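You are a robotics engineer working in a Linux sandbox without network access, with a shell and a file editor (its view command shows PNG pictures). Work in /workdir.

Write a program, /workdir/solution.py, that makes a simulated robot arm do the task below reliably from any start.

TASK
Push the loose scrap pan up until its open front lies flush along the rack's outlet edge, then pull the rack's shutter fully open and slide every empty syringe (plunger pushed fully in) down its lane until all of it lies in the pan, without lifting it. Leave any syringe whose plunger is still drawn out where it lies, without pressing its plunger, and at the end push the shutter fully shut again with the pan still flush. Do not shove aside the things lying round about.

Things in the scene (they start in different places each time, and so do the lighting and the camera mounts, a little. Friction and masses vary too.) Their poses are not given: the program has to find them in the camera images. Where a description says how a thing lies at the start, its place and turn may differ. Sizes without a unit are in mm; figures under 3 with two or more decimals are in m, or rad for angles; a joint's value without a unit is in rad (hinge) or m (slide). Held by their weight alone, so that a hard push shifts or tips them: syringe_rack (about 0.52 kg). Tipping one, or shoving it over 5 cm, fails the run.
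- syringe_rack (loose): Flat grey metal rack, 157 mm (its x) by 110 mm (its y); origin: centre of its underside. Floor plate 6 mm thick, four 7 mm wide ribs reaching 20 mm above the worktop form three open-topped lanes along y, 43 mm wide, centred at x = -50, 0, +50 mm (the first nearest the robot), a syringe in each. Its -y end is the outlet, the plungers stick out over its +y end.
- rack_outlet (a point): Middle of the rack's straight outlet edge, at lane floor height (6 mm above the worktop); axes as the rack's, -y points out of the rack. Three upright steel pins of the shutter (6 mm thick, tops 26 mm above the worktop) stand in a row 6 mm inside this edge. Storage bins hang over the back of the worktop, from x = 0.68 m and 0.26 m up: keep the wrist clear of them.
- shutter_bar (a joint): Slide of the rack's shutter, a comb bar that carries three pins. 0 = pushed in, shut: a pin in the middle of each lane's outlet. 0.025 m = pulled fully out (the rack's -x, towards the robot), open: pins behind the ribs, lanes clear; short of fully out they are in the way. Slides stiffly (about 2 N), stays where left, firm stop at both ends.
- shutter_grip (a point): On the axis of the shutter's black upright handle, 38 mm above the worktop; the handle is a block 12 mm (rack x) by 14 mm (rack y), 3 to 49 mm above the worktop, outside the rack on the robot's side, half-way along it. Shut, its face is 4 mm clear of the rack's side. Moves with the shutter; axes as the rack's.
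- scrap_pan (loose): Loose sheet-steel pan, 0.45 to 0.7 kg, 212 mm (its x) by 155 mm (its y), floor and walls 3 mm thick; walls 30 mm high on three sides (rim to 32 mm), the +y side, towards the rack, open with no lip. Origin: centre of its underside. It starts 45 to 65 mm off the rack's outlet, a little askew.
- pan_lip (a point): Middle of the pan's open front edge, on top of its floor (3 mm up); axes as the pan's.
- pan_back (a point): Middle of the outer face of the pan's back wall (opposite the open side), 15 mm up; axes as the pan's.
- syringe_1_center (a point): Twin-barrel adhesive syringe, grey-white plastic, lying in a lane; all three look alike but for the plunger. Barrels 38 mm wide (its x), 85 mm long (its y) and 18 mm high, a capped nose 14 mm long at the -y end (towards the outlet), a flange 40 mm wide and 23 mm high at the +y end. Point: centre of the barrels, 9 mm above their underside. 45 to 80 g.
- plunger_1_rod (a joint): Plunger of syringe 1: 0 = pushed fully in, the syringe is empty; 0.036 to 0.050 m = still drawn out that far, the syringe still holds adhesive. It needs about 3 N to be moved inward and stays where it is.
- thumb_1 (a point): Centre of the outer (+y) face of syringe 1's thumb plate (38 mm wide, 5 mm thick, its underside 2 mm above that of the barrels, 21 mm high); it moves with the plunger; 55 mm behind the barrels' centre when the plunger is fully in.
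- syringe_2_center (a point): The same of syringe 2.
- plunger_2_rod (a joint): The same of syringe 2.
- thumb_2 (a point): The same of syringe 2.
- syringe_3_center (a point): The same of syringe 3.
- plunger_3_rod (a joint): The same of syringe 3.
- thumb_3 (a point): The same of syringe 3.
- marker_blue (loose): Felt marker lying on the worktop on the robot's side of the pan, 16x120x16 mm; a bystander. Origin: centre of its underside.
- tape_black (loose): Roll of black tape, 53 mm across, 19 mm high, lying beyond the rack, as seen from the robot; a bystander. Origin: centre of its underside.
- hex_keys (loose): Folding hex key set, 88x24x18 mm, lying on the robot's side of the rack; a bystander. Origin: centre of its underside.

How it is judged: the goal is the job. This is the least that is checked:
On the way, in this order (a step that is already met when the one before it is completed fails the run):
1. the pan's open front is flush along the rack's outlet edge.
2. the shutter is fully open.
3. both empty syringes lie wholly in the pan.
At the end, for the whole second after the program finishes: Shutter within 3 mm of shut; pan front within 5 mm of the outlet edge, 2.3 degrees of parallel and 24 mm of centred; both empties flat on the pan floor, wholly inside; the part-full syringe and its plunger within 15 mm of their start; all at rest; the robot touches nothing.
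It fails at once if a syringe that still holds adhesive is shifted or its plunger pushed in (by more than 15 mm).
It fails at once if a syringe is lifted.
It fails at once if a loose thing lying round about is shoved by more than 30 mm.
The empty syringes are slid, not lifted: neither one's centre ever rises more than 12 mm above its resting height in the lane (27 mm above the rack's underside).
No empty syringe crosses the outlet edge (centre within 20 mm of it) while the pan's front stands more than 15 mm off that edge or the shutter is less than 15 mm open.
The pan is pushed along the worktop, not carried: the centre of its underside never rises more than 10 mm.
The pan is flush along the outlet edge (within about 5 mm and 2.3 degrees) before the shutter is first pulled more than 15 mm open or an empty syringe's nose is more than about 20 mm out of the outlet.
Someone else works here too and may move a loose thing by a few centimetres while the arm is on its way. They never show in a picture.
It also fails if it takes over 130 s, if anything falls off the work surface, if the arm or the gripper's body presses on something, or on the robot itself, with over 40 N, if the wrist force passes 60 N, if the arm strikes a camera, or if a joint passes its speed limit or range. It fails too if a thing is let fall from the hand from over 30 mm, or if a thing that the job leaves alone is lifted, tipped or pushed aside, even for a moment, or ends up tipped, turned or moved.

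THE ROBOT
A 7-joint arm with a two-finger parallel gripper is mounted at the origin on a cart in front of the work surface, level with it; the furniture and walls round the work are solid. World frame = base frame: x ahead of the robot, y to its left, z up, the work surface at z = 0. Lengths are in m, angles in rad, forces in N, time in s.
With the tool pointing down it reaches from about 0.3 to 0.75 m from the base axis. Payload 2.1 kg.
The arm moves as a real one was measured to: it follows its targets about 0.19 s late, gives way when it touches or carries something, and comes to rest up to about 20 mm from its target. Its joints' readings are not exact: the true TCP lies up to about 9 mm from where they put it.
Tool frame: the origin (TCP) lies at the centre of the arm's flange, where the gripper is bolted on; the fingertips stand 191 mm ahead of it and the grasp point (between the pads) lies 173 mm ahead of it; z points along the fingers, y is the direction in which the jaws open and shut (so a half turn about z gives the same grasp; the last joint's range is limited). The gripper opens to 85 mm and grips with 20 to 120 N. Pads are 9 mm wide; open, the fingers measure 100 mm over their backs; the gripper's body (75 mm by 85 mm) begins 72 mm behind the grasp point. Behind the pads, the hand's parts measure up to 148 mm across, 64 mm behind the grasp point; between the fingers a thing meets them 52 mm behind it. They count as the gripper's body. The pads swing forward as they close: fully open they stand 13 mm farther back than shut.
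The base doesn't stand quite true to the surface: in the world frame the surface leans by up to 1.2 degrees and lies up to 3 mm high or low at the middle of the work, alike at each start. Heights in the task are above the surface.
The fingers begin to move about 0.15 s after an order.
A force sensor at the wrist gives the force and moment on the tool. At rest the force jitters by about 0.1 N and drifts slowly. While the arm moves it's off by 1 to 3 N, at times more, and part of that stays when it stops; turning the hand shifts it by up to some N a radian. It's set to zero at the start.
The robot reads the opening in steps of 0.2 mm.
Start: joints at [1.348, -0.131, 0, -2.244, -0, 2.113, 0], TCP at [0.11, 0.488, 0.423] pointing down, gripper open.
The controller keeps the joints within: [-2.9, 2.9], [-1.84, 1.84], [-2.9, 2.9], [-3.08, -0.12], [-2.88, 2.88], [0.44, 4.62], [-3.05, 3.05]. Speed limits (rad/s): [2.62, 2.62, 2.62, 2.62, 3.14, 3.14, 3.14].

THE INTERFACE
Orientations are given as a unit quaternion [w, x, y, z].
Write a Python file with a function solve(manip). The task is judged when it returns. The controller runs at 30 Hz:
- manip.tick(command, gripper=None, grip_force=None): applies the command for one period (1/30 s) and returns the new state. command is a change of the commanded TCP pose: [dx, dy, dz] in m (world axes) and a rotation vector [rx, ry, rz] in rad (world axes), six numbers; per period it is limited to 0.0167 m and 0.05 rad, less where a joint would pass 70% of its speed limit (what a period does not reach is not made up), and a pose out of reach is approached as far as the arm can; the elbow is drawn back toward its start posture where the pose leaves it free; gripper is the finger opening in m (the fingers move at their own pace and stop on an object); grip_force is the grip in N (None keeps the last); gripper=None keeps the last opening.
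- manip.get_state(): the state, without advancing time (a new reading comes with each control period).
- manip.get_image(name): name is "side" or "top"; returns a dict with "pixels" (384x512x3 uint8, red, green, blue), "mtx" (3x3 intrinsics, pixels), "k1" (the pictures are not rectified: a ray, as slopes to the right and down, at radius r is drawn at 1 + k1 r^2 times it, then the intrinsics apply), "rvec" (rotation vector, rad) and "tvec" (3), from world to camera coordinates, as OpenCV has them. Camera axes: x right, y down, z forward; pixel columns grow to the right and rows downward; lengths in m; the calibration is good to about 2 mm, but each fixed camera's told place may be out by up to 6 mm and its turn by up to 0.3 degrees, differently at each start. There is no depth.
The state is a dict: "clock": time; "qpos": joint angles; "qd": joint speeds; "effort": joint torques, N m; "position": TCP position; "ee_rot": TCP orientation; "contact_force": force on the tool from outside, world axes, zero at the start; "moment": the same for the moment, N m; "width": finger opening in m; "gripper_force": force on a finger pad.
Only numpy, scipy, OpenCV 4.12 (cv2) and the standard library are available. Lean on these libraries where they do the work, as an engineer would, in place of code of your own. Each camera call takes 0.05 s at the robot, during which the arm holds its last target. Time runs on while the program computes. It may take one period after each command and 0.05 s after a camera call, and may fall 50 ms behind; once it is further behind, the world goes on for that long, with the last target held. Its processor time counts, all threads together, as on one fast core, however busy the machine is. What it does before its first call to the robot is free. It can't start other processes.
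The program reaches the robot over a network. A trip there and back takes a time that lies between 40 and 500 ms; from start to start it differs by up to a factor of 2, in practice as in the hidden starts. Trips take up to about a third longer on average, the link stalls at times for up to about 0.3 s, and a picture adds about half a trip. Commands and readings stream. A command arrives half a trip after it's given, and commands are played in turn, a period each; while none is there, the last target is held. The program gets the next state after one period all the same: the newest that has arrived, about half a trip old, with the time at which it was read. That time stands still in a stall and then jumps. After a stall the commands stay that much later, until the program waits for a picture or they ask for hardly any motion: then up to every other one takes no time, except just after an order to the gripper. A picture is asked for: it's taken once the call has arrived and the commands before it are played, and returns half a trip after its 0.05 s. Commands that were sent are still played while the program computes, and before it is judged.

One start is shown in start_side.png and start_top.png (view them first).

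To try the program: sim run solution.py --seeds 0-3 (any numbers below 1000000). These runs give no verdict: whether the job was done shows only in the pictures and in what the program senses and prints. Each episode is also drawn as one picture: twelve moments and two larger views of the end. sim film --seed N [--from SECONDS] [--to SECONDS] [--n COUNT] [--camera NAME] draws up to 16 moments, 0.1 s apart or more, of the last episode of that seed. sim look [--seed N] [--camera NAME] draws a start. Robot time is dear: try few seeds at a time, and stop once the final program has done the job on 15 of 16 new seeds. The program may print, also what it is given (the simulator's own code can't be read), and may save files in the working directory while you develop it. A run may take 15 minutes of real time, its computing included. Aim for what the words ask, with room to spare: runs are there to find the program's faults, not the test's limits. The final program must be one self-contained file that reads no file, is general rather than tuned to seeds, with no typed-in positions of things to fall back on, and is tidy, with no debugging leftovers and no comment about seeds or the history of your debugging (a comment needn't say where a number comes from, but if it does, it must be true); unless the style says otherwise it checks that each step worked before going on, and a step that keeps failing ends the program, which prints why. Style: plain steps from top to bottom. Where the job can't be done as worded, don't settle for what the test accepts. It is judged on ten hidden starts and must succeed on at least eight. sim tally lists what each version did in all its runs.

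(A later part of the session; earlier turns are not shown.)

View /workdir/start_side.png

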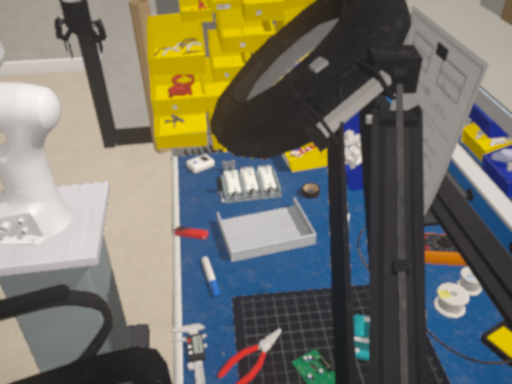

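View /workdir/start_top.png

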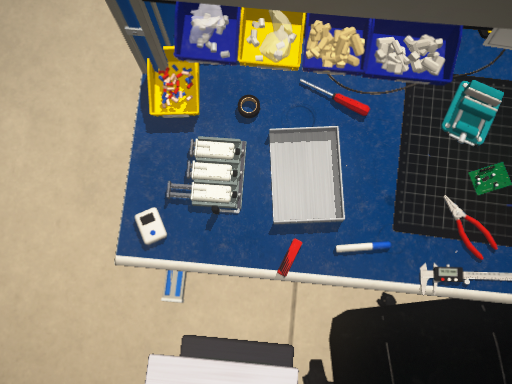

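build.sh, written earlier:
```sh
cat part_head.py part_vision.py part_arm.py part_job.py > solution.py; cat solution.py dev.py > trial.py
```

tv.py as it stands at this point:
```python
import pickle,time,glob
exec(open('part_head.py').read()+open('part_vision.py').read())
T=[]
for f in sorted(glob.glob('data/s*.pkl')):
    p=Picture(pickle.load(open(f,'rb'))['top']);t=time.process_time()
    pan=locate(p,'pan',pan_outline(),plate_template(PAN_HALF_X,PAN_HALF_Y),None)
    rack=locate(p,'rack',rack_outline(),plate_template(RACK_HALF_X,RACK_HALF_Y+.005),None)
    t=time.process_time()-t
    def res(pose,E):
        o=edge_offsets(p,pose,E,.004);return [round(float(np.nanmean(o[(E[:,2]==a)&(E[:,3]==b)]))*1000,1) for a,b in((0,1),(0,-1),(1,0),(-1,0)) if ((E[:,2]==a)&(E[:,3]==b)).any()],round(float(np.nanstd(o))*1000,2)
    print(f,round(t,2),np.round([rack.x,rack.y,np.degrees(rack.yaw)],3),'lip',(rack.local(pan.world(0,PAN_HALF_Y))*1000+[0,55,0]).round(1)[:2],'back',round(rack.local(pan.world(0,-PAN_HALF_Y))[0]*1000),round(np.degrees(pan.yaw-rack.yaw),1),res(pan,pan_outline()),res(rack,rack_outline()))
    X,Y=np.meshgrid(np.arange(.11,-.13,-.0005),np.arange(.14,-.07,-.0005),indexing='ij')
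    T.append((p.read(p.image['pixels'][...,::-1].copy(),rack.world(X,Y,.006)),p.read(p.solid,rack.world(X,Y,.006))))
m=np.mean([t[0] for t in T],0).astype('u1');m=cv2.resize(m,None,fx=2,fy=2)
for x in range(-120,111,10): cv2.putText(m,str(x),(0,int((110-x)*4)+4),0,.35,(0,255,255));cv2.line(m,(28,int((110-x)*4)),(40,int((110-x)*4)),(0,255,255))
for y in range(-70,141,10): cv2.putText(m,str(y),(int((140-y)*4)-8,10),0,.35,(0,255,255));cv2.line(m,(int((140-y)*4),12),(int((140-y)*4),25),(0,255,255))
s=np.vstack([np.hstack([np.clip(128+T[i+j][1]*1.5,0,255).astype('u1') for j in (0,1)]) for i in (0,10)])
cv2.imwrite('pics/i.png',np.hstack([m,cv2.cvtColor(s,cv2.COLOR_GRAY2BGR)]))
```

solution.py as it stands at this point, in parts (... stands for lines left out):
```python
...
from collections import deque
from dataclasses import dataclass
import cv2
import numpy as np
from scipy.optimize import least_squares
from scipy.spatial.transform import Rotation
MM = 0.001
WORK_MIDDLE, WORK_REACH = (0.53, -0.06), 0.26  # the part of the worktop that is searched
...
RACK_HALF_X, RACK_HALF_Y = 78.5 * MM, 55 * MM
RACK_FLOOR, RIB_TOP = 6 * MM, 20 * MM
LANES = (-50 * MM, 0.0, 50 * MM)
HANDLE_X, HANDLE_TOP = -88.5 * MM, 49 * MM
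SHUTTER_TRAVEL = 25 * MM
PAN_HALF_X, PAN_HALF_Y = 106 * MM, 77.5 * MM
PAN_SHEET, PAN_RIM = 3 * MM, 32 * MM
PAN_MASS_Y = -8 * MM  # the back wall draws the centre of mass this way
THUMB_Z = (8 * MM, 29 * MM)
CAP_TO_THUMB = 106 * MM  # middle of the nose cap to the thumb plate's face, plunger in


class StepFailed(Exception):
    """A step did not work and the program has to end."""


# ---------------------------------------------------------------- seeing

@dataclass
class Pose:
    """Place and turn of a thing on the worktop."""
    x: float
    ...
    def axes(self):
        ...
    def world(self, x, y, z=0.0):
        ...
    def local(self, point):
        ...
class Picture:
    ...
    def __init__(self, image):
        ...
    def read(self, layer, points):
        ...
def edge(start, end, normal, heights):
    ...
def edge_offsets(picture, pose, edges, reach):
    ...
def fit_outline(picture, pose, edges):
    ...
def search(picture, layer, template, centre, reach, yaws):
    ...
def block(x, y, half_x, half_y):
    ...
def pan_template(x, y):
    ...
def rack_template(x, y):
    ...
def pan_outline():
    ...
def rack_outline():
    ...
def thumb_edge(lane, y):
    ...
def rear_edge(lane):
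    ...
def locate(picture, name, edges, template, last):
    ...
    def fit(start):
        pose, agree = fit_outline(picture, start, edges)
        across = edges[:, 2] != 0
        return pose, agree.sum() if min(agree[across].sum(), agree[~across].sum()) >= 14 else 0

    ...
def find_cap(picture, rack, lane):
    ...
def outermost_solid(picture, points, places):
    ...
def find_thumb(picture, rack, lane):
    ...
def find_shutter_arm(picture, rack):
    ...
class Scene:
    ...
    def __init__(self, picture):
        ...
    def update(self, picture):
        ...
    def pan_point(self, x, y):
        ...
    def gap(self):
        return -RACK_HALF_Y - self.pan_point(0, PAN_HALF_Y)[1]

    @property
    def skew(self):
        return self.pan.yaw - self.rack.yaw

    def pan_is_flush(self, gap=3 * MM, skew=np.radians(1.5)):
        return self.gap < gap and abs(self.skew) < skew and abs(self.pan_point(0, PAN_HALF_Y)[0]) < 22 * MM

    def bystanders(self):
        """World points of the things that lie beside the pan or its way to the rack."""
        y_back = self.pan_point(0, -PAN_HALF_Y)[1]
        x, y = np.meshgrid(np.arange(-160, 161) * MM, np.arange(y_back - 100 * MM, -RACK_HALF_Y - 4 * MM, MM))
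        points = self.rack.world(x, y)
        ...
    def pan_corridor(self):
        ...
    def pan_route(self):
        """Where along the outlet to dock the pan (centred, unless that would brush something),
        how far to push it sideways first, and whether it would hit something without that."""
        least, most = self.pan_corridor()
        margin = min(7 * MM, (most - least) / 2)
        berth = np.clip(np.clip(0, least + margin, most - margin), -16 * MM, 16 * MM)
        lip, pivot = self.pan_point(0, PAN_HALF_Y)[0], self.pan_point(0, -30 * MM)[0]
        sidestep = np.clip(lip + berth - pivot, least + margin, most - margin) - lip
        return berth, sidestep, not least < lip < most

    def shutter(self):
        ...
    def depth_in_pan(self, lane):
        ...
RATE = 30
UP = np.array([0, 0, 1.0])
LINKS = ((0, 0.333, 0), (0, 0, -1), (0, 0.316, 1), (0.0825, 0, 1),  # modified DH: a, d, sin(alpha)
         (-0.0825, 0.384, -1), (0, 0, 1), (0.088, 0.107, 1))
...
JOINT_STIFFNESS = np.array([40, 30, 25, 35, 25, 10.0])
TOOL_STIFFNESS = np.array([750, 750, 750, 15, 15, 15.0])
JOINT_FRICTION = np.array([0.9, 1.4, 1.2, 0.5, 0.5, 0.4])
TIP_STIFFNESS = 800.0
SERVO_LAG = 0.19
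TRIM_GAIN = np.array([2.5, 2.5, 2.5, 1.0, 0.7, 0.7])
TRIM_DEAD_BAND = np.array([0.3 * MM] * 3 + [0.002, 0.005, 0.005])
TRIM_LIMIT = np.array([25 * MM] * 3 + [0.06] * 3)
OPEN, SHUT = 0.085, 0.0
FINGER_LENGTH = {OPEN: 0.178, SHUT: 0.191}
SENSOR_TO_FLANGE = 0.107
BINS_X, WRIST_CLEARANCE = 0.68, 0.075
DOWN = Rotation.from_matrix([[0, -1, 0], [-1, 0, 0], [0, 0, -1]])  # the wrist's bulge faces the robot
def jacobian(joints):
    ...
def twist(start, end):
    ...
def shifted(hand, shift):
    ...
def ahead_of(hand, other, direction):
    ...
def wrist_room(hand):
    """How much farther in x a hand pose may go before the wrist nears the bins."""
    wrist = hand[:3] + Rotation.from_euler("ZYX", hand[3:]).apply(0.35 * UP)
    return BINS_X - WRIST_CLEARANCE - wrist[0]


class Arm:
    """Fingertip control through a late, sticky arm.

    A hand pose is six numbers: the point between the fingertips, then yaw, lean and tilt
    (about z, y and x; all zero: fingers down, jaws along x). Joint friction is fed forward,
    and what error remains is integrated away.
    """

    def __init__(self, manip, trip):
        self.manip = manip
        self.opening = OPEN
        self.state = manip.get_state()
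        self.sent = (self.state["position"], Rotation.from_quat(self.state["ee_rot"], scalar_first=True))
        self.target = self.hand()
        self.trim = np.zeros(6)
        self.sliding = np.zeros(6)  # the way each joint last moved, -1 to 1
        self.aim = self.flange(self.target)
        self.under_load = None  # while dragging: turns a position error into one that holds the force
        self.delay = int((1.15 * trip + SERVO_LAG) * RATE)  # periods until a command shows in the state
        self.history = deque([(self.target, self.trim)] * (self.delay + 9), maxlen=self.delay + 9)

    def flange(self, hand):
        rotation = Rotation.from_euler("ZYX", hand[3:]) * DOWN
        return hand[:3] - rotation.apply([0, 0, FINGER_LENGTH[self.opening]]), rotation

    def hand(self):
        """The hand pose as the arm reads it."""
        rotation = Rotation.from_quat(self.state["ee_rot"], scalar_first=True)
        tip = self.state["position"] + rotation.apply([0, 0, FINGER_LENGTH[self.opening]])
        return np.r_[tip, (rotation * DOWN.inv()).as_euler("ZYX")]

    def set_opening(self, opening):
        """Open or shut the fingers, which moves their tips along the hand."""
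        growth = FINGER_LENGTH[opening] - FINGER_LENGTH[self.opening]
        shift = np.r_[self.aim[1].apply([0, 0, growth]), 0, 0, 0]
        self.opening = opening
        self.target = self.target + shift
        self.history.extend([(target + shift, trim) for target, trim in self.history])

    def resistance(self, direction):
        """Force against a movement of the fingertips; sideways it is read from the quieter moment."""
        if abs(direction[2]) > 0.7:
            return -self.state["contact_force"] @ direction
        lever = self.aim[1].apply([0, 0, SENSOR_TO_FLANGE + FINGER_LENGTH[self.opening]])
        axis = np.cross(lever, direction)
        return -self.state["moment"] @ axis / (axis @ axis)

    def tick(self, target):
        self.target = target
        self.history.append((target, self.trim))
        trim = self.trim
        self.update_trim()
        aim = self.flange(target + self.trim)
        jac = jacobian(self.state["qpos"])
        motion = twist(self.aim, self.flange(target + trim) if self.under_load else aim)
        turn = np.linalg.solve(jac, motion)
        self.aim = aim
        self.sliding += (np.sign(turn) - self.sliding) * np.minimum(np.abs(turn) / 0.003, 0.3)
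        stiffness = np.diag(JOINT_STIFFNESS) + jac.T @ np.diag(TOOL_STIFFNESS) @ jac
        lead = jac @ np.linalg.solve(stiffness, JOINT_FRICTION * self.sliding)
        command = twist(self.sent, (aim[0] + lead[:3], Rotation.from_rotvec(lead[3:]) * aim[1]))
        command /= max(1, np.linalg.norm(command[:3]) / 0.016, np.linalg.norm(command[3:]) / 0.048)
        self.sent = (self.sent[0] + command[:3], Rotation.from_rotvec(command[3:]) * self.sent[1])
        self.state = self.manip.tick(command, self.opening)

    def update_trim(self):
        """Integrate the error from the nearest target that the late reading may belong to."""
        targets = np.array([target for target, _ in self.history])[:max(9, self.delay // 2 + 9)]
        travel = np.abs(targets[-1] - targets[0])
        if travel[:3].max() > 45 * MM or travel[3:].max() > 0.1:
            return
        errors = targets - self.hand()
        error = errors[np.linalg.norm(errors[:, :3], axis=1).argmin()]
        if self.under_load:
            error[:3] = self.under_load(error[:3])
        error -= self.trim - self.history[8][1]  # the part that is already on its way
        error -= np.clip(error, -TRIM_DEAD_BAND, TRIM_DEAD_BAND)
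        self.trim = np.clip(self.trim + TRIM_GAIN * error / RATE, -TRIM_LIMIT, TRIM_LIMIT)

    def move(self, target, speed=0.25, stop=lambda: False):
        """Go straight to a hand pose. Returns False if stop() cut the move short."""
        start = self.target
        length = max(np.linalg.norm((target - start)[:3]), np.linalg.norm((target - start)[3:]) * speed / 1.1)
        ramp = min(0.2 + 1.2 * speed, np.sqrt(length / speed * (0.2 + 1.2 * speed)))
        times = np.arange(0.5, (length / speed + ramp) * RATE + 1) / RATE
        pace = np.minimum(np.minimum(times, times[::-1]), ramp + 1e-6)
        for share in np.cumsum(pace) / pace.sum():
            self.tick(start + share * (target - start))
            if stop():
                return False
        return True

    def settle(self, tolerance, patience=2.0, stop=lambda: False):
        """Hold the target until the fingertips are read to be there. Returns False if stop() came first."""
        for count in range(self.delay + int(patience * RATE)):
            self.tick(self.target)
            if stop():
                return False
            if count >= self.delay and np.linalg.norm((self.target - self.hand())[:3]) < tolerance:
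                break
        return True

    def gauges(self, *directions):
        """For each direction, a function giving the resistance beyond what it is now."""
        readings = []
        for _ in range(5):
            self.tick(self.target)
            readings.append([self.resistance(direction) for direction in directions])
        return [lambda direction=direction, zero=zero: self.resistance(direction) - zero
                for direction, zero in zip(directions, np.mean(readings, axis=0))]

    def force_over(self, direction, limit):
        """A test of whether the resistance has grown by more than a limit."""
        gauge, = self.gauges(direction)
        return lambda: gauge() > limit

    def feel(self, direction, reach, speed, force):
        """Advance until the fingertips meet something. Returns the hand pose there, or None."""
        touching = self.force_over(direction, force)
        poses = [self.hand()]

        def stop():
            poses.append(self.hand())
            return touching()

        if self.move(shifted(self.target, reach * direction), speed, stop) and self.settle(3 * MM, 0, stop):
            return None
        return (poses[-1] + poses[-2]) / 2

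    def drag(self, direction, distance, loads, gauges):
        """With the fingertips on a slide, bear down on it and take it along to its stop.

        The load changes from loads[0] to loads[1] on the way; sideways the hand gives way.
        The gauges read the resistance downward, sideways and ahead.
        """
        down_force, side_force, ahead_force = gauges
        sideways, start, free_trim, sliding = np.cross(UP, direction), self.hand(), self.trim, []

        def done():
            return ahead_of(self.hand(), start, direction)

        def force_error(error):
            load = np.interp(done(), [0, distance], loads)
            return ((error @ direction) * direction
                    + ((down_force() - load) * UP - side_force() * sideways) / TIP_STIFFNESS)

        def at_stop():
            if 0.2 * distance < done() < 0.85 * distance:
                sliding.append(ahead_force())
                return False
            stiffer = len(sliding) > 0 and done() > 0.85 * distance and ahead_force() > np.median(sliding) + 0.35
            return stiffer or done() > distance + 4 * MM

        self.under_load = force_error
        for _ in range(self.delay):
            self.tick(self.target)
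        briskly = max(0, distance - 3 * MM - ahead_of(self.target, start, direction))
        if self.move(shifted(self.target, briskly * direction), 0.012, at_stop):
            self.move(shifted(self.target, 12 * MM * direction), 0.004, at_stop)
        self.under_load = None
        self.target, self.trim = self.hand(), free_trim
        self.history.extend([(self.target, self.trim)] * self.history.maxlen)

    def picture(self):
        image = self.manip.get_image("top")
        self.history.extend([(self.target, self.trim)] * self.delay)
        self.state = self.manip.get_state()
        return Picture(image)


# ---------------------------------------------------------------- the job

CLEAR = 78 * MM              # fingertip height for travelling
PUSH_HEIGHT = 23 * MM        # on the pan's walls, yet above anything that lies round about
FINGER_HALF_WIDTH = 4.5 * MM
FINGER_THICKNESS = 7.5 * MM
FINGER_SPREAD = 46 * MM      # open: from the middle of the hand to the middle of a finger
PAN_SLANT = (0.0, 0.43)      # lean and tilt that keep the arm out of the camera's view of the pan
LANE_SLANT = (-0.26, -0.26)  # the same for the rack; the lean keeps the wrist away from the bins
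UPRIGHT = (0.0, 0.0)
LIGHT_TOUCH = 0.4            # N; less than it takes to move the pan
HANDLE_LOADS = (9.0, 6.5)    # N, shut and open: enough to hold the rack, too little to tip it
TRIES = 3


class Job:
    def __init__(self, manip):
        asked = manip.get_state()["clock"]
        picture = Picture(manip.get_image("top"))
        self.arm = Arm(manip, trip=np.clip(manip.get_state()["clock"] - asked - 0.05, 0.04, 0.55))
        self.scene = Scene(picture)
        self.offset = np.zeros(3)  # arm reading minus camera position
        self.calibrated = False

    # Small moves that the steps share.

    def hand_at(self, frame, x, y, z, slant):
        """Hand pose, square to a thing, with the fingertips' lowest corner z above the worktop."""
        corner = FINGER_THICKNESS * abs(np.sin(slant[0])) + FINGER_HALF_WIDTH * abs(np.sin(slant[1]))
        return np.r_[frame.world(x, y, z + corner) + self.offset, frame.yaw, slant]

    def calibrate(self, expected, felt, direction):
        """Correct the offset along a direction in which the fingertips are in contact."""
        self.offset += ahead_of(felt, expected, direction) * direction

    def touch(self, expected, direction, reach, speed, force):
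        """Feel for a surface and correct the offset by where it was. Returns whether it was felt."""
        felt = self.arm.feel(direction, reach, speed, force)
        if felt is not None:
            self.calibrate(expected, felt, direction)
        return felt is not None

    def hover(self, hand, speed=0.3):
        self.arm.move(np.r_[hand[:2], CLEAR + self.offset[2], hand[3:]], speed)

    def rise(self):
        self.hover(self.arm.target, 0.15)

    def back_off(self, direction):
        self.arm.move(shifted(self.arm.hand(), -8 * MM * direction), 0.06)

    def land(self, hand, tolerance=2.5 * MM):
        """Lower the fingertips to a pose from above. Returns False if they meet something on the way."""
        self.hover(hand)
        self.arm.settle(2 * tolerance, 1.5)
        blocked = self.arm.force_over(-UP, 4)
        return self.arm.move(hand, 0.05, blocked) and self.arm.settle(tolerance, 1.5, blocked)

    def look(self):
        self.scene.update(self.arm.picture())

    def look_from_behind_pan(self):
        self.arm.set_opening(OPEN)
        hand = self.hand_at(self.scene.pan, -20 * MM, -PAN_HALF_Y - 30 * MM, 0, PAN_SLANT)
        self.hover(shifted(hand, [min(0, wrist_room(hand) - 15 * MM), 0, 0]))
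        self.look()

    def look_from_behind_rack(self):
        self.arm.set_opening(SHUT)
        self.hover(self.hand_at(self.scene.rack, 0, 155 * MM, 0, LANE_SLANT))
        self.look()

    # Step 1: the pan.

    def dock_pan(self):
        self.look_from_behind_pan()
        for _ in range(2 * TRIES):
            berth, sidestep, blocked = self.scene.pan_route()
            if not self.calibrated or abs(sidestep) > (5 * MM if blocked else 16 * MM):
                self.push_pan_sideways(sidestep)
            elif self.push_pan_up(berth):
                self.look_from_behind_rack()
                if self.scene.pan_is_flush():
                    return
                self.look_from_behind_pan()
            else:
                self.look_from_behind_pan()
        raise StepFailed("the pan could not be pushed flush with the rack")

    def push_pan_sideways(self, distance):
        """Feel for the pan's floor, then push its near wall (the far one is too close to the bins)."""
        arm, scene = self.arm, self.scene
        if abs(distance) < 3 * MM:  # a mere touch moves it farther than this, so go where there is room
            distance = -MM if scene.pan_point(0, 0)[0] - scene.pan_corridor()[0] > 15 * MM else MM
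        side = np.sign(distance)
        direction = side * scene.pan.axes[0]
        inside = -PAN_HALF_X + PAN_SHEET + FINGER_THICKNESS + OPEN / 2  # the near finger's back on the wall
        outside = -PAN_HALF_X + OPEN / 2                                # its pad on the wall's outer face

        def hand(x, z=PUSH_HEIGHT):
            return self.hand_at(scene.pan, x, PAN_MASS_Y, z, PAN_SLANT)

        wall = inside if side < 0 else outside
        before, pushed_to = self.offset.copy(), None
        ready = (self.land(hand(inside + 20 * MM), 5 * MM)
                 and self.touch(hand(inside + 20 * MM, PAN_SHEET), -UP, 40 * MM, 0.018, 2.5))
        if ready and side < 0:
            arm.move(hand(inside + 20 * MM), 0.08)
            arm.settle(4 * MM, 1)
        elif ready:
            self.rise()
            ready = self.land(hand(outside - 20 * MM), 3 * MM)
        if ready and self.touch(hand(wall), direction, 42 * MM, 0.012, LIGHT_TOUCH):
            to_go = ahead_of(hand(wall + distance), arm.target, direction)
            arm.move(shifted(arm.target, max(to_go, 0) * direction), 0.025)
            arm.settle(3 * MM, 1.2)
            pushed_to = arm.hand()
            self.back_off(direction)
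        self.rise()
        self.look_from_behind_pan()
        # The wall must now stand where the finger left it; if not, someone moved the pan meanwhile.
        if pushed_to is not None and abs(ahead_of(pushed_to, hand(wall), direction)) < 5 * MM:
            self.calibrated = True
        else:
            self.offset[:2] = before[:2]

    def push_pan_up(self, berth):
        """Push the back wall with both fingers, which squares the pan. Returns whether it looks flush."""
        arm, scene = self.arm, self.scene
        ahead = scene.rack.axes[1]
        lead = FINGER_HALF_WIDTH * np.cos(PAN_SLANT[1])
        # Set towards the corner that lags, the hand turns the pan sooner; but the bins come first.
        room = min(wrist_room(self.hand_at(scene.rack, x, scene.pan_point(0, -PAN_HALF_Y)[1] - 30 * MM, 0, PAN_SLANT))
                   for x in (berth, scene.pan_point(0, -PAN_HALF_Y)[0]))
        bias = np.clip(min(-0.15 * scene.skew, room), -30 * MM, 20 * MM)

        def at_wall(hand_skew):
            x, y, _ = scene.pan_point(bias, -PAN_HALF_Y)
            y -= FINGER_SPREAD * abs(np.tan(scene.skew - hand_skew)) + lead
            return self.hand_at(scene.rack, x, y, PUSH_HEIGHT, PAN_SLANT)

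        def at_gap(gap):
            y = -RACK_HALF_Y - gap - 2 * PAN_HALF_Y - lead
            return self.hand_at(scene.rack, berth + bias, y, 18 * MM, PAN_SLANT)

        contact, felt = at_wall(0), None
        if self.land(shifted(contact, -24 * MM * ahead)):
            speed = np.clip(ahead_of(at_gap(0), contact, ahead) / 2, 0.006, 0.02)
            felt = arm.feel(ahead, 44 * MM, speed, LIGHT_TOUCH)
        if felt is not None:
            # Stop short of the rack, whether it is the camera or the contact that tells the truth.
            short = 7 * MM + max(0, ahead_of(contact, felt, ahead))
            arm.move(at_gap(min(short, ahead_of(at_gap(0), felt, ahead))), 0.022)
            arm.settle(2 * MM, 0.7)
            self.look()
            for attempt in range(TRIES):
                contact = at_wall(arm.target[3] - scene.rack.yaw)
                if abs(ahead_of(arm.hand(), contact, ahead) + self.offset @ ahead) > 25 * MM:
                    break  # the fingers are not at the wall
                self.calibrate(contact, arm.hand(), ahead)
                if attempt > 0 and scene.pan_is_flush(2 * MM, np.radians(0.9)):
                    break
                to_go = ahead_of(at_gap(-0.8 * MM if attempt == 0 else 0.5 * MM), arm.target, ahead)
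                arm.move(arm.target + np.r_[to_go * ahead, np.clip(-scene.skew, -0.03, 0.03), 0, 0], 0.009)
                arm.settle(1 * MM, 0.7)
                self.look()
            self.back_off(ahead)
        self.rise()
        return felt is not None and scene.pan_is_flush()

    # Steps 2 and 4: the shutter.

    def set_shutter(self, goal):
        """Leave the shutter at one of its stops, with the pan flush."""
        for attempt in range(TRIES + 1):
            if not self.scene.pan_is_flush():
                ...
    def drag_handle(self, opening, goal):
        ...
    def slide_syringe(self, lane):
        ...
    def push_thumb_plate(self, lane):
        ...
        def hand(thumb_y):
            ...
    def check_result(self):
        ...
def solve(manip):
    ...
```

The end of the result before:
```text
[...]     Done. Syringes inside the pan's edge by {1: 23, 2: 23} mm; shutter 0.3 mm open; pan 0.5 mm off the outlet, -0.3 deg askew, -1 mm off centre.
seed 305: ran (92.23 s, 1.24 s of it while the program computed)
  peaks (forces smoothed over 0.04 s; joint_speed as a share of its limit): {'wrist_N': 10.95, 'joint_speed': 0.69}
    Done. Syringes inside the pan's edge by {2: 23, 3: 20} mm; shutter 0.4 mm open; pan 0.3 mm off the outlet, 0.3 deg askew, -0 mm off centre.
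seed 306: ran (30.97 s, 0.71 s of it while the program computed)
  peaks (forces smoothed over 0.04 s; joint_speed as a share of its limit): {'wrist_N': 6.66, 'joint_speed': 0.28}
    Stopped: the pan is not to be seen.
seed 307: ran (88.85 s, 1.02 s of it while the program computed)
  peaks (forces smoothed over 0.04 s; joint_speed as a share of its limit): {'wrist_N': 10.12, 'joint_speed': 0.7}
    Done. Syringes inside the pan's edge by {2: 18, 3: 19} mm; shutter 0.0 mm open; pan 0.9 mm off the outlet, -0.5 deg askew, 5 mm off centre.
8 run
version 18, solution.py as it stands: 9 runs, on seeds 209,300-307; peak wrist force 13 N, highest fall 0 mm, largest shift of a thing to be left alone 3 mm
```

```bash
cd /workdir; T=""; for s in 306 303; do sim run trial.py --seeds $s > o.txt; head -14 o.txt; T="$T $(grep -o 'log .*' o.txt | cut -c5-)"; done; echo $T; python3 - $T <<'E'
import pickle,cv2,numpy as np,sys
R=[]
for k in sys.argv[1:]:
    P=pickle.load(open(f'data/r{k}.pkl','rb'))[2][:5];P+=[P[-1]]*(5-len(P))
    R.append(np.hstack([cv2.resize(p['pixels'][80:290,190:380,::-1],None,fx=2,fy=2,interpolation=cv2.INTER_CUBIC) for p,t in P]))
cv2.imwrite('pics/i.png',np.vstack(R))
E
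```

View /workdir/pics/i.png

```text
seed 306: ran (87.7 s, 1.23 s of it while the program computed)
  peaks (forces smoothed over 0.04 s; joint_speed as a share of its limit): {'wrist_N': 10.64, 'joint_speed': 0.6}
  printed:
      0.6 look gap 48.2 skew -6.78 lat 16.8 | rack d 0.0 0.0 0.00 | sh 0.0 [-168, -178] [-32.  10.] [0, 2] [0.553 0.098]
      4.6 look gap 48.1 skew -6.74 lat 17.0 | rack d -0.0 0.0 -0.05 | sh -0.1 [-168, -178] [-32.  10.]  
     10.1   offset [0. 0. 2.]
     14.4   offset [ 1.3 -0.   2. ]
     18.1 look gap 46.9 skew -6.66 lat 3.3 | rack d -0.0 0.0 -0.05 | sh -0.1 [-166, -177] [-32.  10.]  
     26.8 look gap 8.4 skew -0.22 lat -1.9 | rack d -0.0 -0.0 -0.03 | sh -0.0 [-134, -133]   
     26.8   offset [ 1.8 -6.1  2. ]
     29.7 look gap 0.0 skew -0.64 lat 0.6 | rack d 0.0 0.0 -0.09 | sh -0.0 [-124, -125]   
     29.7   offset [ 1.8 -5.9  2. ]
     33.4 look gap 0.3 skew -0.57 lat 0.5 | rack d 0.0 0.0 -0.08 | sh 0.1 [-125, -125]   
     40.3   offset [ 1.8 -5.9 -0.3]
seed 303: ran (98.23 s, 1.3 s of it while the program computed)
  peaks (forces smoothed over 0.04 s; joint_speed as a share of its limit): {'wrist_N': 13.04, 'joint_speed': 0.7}
  printed:
      0.8 look gap 63.4 skew 4.84 lat 0.6 | rack d 0.0 0.0 0.00 | sh 0.0 [-192, -183] [20. 54.] [0, 2] [ 0.521 -0.028]
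      5.3 look gap 63.4 skew 4.82 lat 0.4 | rack d -0.0 0.0 -0.03 | sh -0.1 [-192, -183] [20. 54.]  
     11.1   offset [0.  0.  2.5]
     17.6   offset [-5.3 -0.3  2.5]
     22.1 look gap 60.6 skew 4.01 lat 27.6 | rack d -0.0 0.0 -0.03 | sh -0.0 [-188, -181] [20. 54.]  
     32.0 look gap 10.4 skew -1.58 lat 22.3 | rack d -0.0 0.0 -0.03 | sh -0.1 [-133, -136]   
     32.0   offset [-5.3 -1.9  2.5]
     35.5 look gap 0.1 skew 0.24 lat 19.0 | rack d 0.0 2.1 -0.65 | sh -0.4 [-124, -124]   
     35.5   offset [-5.3 -1.8  2.5]
     39.2 look gap 0.2 skew 0.31 lat 19.1 | rack d -0.2 2.5 -0.66 | sh -0.5 [-124, -124]   
     47.0   offset [-5.3 -1.8  0.5]
89653_5491 43779_5440
```

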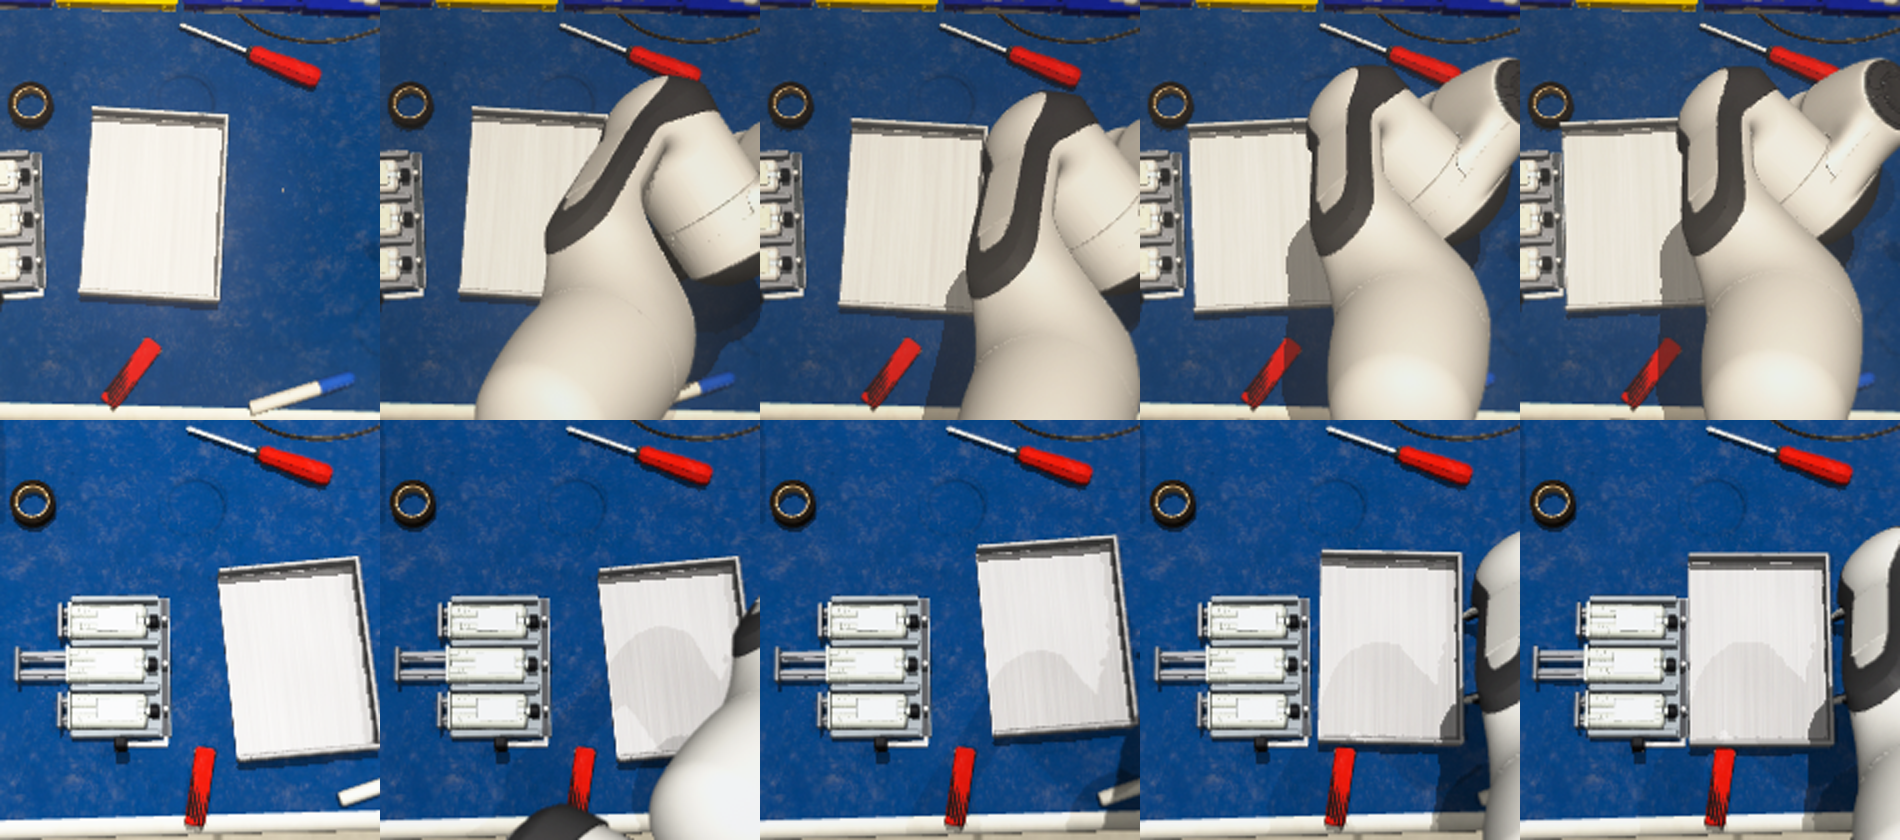

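```bash
cd /workdir; python3 - <<'E'
s=open('part_vision.py').read()
s=s.replace(">= 14 else 0",">= 8 else 0")
s=s.replace('''    def pan_is_flush(self, gap=3 * MM, skew=np.radians(1.5)):
        return self.gap < gap and abs(self.skew) < skew and abs(self.pan_point(0, PAN_HALF_Y)[0]) < 22 * MM
''','''    def pan_is_flush(self):
        off_centre = self.pan_point(0, PAN_HALF_Y)[0]
        return self.gap < 3 * MM and abs(self.skew) < np.radians(1.5) and abs(off_centre) < 22 * MM
''')
open('part_vision.py','w').write(s)
s=open('part_job.py').read()
a=s.index('        contact, felt = at_wall(0), None');b=s.index('    # Steps 2 and 4')
s=s[:a]+'''        contact, felt = at_wall(0), None
        way = ahead_of(at_gap(0), contact, ahead)
        if self.land(shifted(contact, -24 * MM * ahead)):
            felt = arm.feel(ahead, 44 * MM, np.clip(way / 2, 0.004, 0.02), LIGHT_TOUCH)
        if felt is not None and way > 12 * MM:
            # Stop short of the rack, whether it is the camera or the contact that tells the truth, and look again.
            short = 7 * MM + max(0, ahead_of(contact, felt, ahead))
            arm.move(at_gap(min(short, ahead_of(at_gap(0), felt, ahead))), 0.022)
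            arm.settle(2 * MM, 0.7)
            self.look()
            contact, felt = at_wall(arm.target[3] - scene.rack.yaw), arm.hand()
        at_pan = felt is not None and abs(ahead_of(felt, contact, ahead) + self.offset @ ahead) < 25 * MM
        if at_pan:
            self.calibrate(contact, felt, ahead)
            to_go = ahead_of(at_gap(-0.8 * MM), arm.target, ahead)
            arm.move(arm.target + np.r_[to_go * ahead, np.clip(-scene.skew, -0.03, 0.03), 0, 0], 0.009)
            arm.settle(1 * MM, 1.5)
            self.back_off(ahead)
        self.rise()
        return at_pan

'''+s[b:]
s=s.replace("Returns whether it looks flush.","Returns whether it got to the end.")
s=s.replace('''        self.hover(shifted(hand, [min(0, wrist_room(hand) - 15 * MM), 0, 0]))''','''        hand[0] += min(0, wrist_room(hand) - 15 * MM)
        hand[1] = min(hand[1], -0.25)  # any nearer the middle, the forearm hides the back wall
        self.hover(hand)''')
open('part_job.py','w').write(s)
E
sh build.sh; awk 'length>120' solution.py
cat > inj3.py <<'E'

# the first docking stops 6 mm short, so that the pan has to be docked again from nearly flush
_up=Job.push_pan_up;_n=[0]
def up(self,b):
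    global PAN_HALF_Y
    if _n[0]: return _up(self,b)
    _n[0]=1;cal=self.calibrate
    def c(e,f,d): cal(e,f,d);self.offset-=.006*d
    self.calibrate=c;r=_up(self,b);del self.calibrate;self.offset+=.006*self.scene.rack.axes[1];return r
Job.push_pan_up=up
E
cat solution.py inj3.py dev.py > td.py; sim run td.py --seeds 306 | grep -v dragged; sim tally | tail -2
```

```text
seed 306: ran (107.25 s, 1.51 s of it while the program computed)
  peaks (forces smoothed over 0.04 s; joint_speed as a share of its limit): {'wrist_N': 10.28, 'joint_speed': 0.62}
  printed:
      0.6 look gap 48.2 skew -6.78 lat 16.8 | rack d 0.0 0.0 0.00 | sh 0.0 [-168, -178] [-32.  10.] [0, 2] [0.553 0.098]
      4.7 look gap 48.2 skew -6.75 lat 17.0 | rack d -0.0 0.0 -0.05 | sh -0.1 [-167, -178] [-32.  10.]  
     10.5   offset [0.  0.  2.3]
     14.8   offset [ 1.2 -0.   2.3]
     18.9 look gap 46.7 skew -6.80 lat 3.0 | rack d -0.0 0.0 -0.05 | sh -0.1 [-166, -177] [-32.  10.]  
     27.7 look gap 8.5 skew -0.22 lat -2.0 | rack d -0.0 -0.0 -0.03 | sh 0.0 [-134, -133]   
     27.7   offset [ 1.7 -6.4  2.3]
     33.4 look gap 5.5 skew -0.27 lat -1.1 | rack d 0.0 -0.1 -0.01 | sh 0.1 [-131, -130]   
     36.2 look gap 5.5 skew -0.26 lat -0.9 | rack d 0.0 -0.1 -0.03 | sh 0.0 [-131, -130]   
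     47.3   offset [ 1.7 -6.7  2.3]
     53.0 look gap 0.5 skew -0.63 lat 0.7 | rack d 0.0 0.0 -0.09 | sh 0.0 [-126, -125]   
     59.9   offset [ 1.7 -6.7 -0.1]
     66.8 look gap 0.5 skew -0.62 lat 0.6 | rack d 0.0 0.0 -0.08 | sh 24.7 [-126, -125]   
     79.7 look gap 0.6 skew -0.38 lat 1.0 | rack d -0.0 0.2 -0.33 | sh 24.6 [21, -125]   
     92.6 look gap 0.7 skew -0.44 lat 0.9 | rack d -0.0 0.2 -0.27 | sh 24.6 [21, 20]   
     99.5   offset [ 1.7 -6.7 -0.5]
    105.7 look gap 0.6 skew -0.47 lat 1.0 | rack d -0.0 0.2 -0.27 | sh -0.1 [21, 20]   
    Done. Syringes inside the pan's edge by {1: 21, 3: 20} mm; shutter -0.1 mm open; pan 0.6 mm off the outlet, -0.5 deg askew, 1 mm off centre.
    105.7 end delay 15 log 89653_5491
seed 306 drawn, picture: /workdir/pics/film_77_306.png
1 run
version 20, td.py: 1 runs, on seeds 306; peak wrist force 10 N, highest fall 0 mm, largest shift of a thing to be left alone 0 mm
The program as it stands hasn't run.
```

```bash
cd /workdir; python3 - <<'E'
s=open('part_vision.py').read()
s=s.replace('''        how far to push it sideways first, and whether it would hit something without that."""''','''        how far to push it sideways first, and whether pushing it up would go wrong without that."""''')
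s=s.replace('''        sidestep = np.clip(lip + berth - pivot, least + margin, most - margin) - lip
        return berth, sidestep, not least < lip < most
''','''        if self.gap < 12 * MM:  # no way left on which to steer it
            return berth, berth - lip, abs(lip) >= OFF_CENTRE_LIMIT
        lip_goal = np.clip(np.clip(lip + berth - pivot, least + margin, most - margin), -24 * MM, 24 * MM)
        return berth, lip_goal - lip, not least < lip < most
''').replace("abs(off_centre) < 22 * MM","abs(off_centre) < OFF_CENTRE_LIMIT")
open('part_vision.py','w').write(s)
s=open('part_head.py').read()
s=s.replace("\n\n\nclass StepFailed","\nOFF_CENTRE_LIMIT = 22 * MM  # of the docked pan along the outlet\n\n\nclass StepFailed")
open('part_head.py','w').write(s)
s=open('part_job.py').read()
s=s.replace("sidestep, blocked = self","sidestep, needed = self").replace("5 * MM if blocked else","5 * MM if needed else")
open('part_job.py','w').write(s)
E
sh build.sh; awk 'length>120' solution.py; sim run solution.py --seeds 303 | grep -v -e printed: -e drawn; sim tally | tail -1; sim run solution.py --seeds 400-407 | grep -v -e printed: -e drawn; sim tally | tail -1
```

```text
seed 303: ran (98.13 s, 1.04 s of it while the program computed)
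  peaks (forces smoothed over 0.04 s; joint_speed as a share of its limit): {'wrist_N': 12.37, 'joint_speed': 0.7}
    Done. Syringes inside the pan's edge by {1: 19, 3: 22} mm; shutter -0.1 mm open; pan 0.2 mm off the outlet, 0.1 deg askew, 21 mm off centre.
1 run
version 21, solution.py as it stands: 1 runs, on seeds 303; peak wrist force 12 N, highest fall 0 mm, largest shift of a thing to be left alone 3 mm
seed 400: ran (91.69 s, 1.2 s of it while the program computed)
  peaks (forces smoothed over 0.04 s; joint_speed as a share of its limit): {'wrist_N': 10.85, 'joint_speed': 0.58}
    Done. Syringes inside the pan's edge by {1: 21, 3: 19} mm; shutter 0.0 mm open; pan 1.5 mm off the outlet, 0.1 deg askew, 1 mm off centre.
seed 401: ran (92.04 s, 1.12 s of it while the program computed)
  peaks (forces smoothed over 0.04 s; joint_speed as a share of its limit): {'wrist_N': 11.29, 'joint_speed': 0.62}
    Done. Syringes inside the pan's edge by {2: 19, 3: 20} mm; shutter 0.1 mm open; pan 0.2 mm off the outlet, -0.1 deg askew, 2 mm off centre.
seed 402: ran (90.21 s, 1.0 s of it while the program computed)
  peaks (forces smoothed over 0.04 s; joint_speed as a share of its limit): {'wrist_N': 10.92, 'joint_speed': 0.61}
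    Done. Syringes inside the pan's edge by {1: 20, 2: 19} mm; shutter 0.1 mm open; pan 0.0 mm off the outlet, 0.0 deg askew, 2 mm off centre.
seed 403: ran (93.95 s, 1.05 s of it while the program computed)
  peaks (forces smoothed over 0.04 s; joint_speed as a share of its limit): {'wrist_N': 11.97, 'joint_speed': 0.62}
    Done. Syringes inside the pan's edge by {1: 18, 2: 21} mm; shutter 0.0 mm open; pan -0.4 mm off the outlet, 0.1 deg askew, 4 mm off centre.
seed 404: ran (97.45 s, 1.31 s of it while the program computed)
  peaks (forces smoothed over 0.04 s; joint_speed as a share of its limit): {'wrist_N': 12.05, 'joint_speed': 0.69}
    Done. Syringes inside the pan's edge by {1: 22, 3: 22} mm; shutter -0.6 mm open; pan -0.9 mm off the outlet, 0.3 deg askew, 3 mm off centre.
seed 405: ran (93.17 s, 1.48 s of it while the program computed)
  peaks (forces smoothed over 0.04 s; joint_speed as a share of its limit): {'wrist_N': 11.06, 'joint_speed': 0.65}
    Done. Syringes inside the pan's edge by {1: 18, 3: 20} mm; shutter 0.1 mm open; pan 0.0 mm off the outlet, 0.1 deg askew, 4 mm off centre.
seed 406: ran (93.98 s, 1.23 s of it while the program computed)
  peaks (forces smoothed over 0.04 s; joint_speed as a share of its limit): {'wrist_N': 11.11, 'joint_speed': 0.66}
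    Done. Syringes inside the pan's edge by {1: 18, 2: 21} mm; shutter 0.0 mm open; pan -0.2 mm off the outlet, 0.1 deg askew, 1 mm off centre.
seed 407: ran (88.77 s, 1.23 s of it while the program computed)
  peaks (forces smoothed over 0.04 s; joint_speed as a share of its limit): {'wrist_N': 10.65, 'joint_speed': 0.59}
    Done. Syringes inside the pan's edge by {1: 19, 2: 18} mm; shutter -0.3 mm open; pan 0.2 mm off the outlet, 0.1 deg askew, 2 mm off centre.
8 run
version 21, solution.py as it stands: 9 runs, on seeds 303,400-407; peak wrist force 12 N, highest fall 0 mm, largest shift of a thing to be left alone 3 mm
```

```bash
cd /workdir; sim run solution.py --seeds 408-415 | grep -v -e printed: -e drawn; sim tally; grep -n -i -e seed -e 'open(' -e pickle solution.py; wc -l solution.py; python3 - <<'E'
import cv2,glob,numpy as np
T=[]
for s in range(400,416):
    im=cv2.imread(sorted(glob.glob(f'pics/film_*_{s}.png'))[-1])[675+90:675+340,140:460]
    T.append(cv2.putText(cv2.resize(im,None,fx=1.5,fy=1.5,interpolation=cv2.INTER_CUBIC),str(s),(5,20),0,.7,(0,255,255),2))
cv2.imwrite('pics/i.png',np.vstack([np.hstack(T[i:i+4]) for i in range(0,16,4)]))
E
```

View /workdir/pics/i.png

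```text
seed 408: ran (91.62 s, 1.27 s of it while the program computed)
  peaks (forces smoothed over 0.04 s; joint_speed as a share of its limit): {'wrist_N': 11.21, 'joint_speed': 0.63}
    Done. Syringes inside the pan's edge by {1: 21, 2: 19} mm; shutter -0.2 mm open; pan 0.8 mm off the outlet, 0.2 deg askew, 2 mm off centre.
seed 409: ran (93.76 s, 1.27 s of it while the program computed)
  peaks (forces smoothed over 0.04 s; joint_speed as a share of its limit): {'wrist_N': 11.12, 'joint_speed': 0.69}
    Done. Syringes inside the pan's edge by {1: 16, 3: 23} mm; shutter 0.1 mm open; pan 0.5 mm off the outlet, 0.0 deg askew, 18 mm off centre.
seed 410: ran (97.33 s, 1.44 s of it while the program computed)
  peaks (forces smoothed over 0.04 s; joint_speed as a share of its limit): {'wrist_N': 11.92, 'joint_speed': 0.67}
    Done. Syringes inside the pan's edge by {2: 23, 3: 20} mm; shutter 0.0 mm open; pan 0.4 mm off the outlet, 0.4 deg askew, 0 mm off centre.
seed 411: ran (95.08 s, 1.06 s of it while the program computed)
  peaks (forces smoothed over 0.04 s; joint_speed as a share of its limit): {'wrist_N': 12.37, 'joint_speed': 0.67}
    Done. Syringes inside the pan's edge by {1: 19, 3: 20} mm; shutter -0.1 mm open; pan 0.3 mm off the outlet, -0.0 deg askew, 1 mm off centre.
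seed 412: ran (87.04 s, 0.98 s of it while the program computed)
  peaks (forces smoothed over 0.04 s; joint_speed as a share of its limit): {'wrist_N': 11.69, 'joint_speed': 0.62}
    Done. Syringes inside the pan's edge by {1: 24, 2: 19} mm; shutter -0.1 mm open; pan -0.7 mm off the outlet, -0.4 deg askew, -0 mm off centre.
seed 413: ran (90.07 s, 0.95 s of it while the program computed)
  peaks (forces smoothed over 0.04 s; joint_speed as a share of its limit): {'wrist_N': 10.61, 'joint_speed': 0.59}
    Done. Syringes inside the pan's edge by {1: 19, 2: 19} mm; shutter -0.0 mm open; pan 0.7 mm off the outlet, 0.1 deg askew, 1 mm off centre.
seed 414: ran (90.16 s, 1.01 s of it while the program computed)
  peaks (forces smoothed over 0.04 s; joint_speed as a share of its limit): {'wrist_N': 11.56, 'joint_speed': 0.65}
    Done. Syringes inside the pan's edge by {2: 23, 3: 21} mm; shutter 0.1 mm open; pan 0.4 mm off the outlet, -0.1 deg askew, -0 mm off centre.
seed 415: ran (75.2 s, 0.82 s of it while the program computed)
  peaks (forces smoothed over 0.04 s; joint_speed as a share of its limit): {'wrist_N': 11.21, 'joint_speed': 0.68}
    Stopped: the nose of syringe 2 is not to be seen.
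8 run
versions 1-9: 33 runs
version 10, ta.py: 1 runs, on seeds 0; peak wrist force 12 N, highest fall 0 mm, largest shift of a thing to be left alone 1 mm
version 11, tb.py: 1 runs, on seeds 12; peak wrist force 11 N, highest fall 0 mm, largest shift of a thing to be left alone 1 mm
version 12, tc.py: 1 runs, on seeds 14; peak wrist force 10 N, highest fall 0 mm, largest shift of a thing to be left alone 0 mm
version 13, trial.py: 2 runs, on seeds 6,12; peak wrist force 11 N, highest fall 0 mm, largest shift of a thing to be left alone 1 mm
version 14, solution.py: 8 runs, on seeds 100-107; peak wrist force 12 N, highest fall 0 mm, largest shift of a thing to be left alone 1 mm
version 15, trial.py: 1 runs, on seeds 100; peak wrist force 8 N, highest fall 0 mm, largest shift of a thing to be left alone 0 mm
version 16, trial.py: 2 runs, on seeds 100,209; peak wrist force 12 N, highest fall 0 mm, largest shift of a thing to be left alone 5 mm
version 17, solution.py: 16 runs, on seeds 200-215; peak wrist force 12 N, highest fall 0 mm, largest shift of a thing to be left alone 8 mm
version 18, solution.py: 9 runs, on seeds 209,300-307; peak wrist force 13 N, highest fall 0 mm, largest shift of a thing to be left alone 3 mm
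version 19, trial.py: 2 runs, on seeds 303,306; peak wrist force 13 N, highest fall 0 mm, largest shift of a thing to be left alone 4 mm
version 20, td.py: 1 runs, on seeds 306; peak wrist force 10 N, highest fall 0 mm, largest shift of a thing to be left alone 0 mm
version 21, solution.py as it stands: 17 runs, on seeds 303,400-415; peak wrist force 12 N, highest fall 0 mm, largest shift of a thing to be left alone 3 mm
780 solution.py
```

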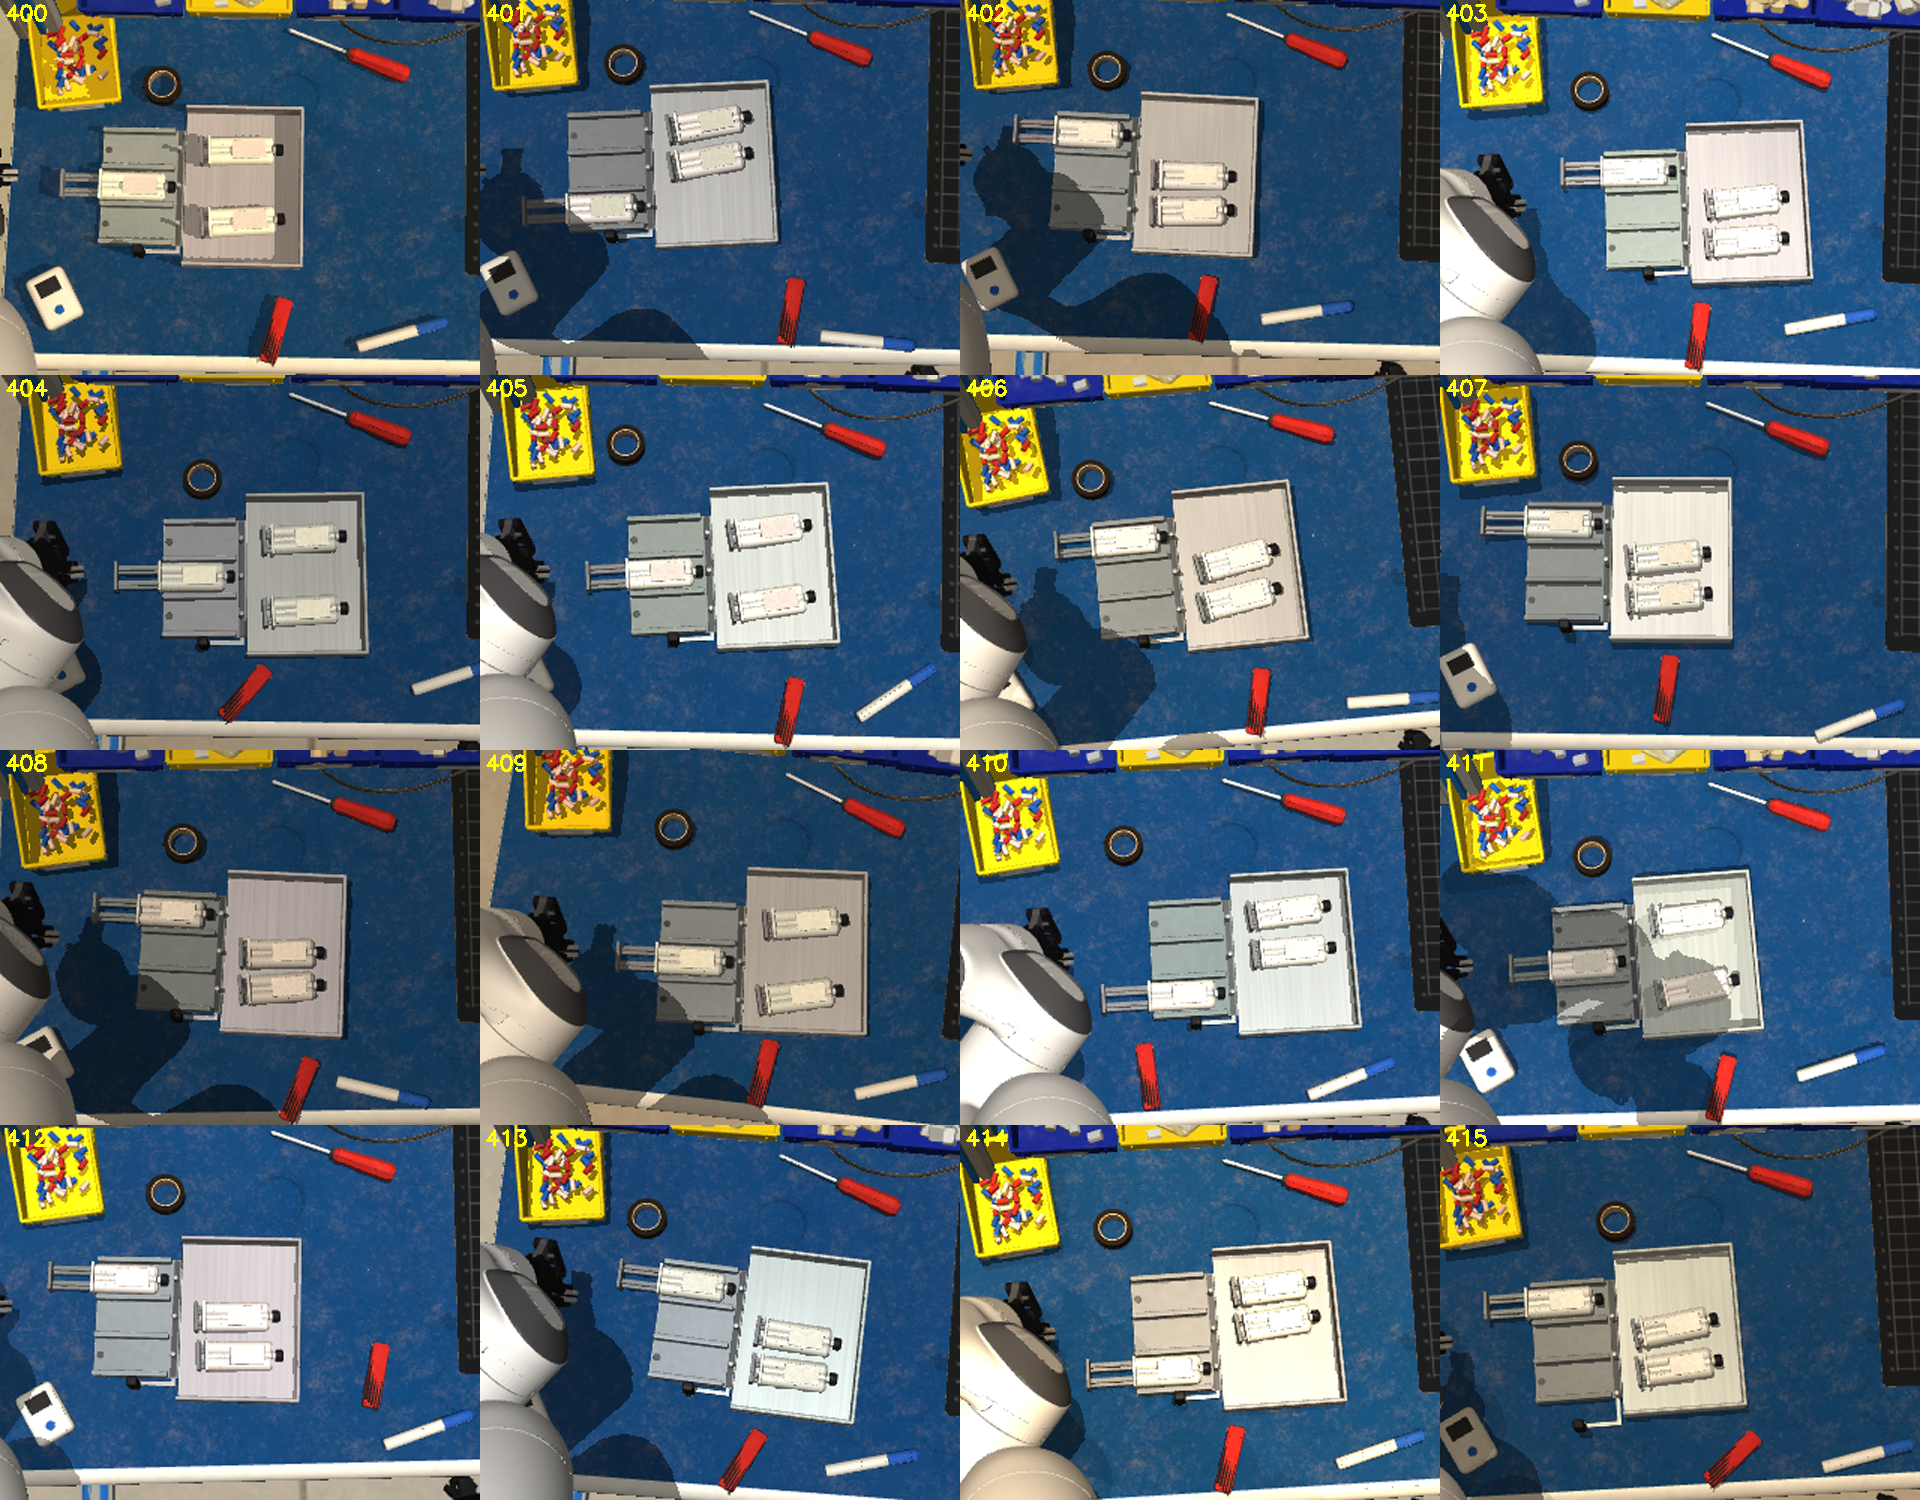

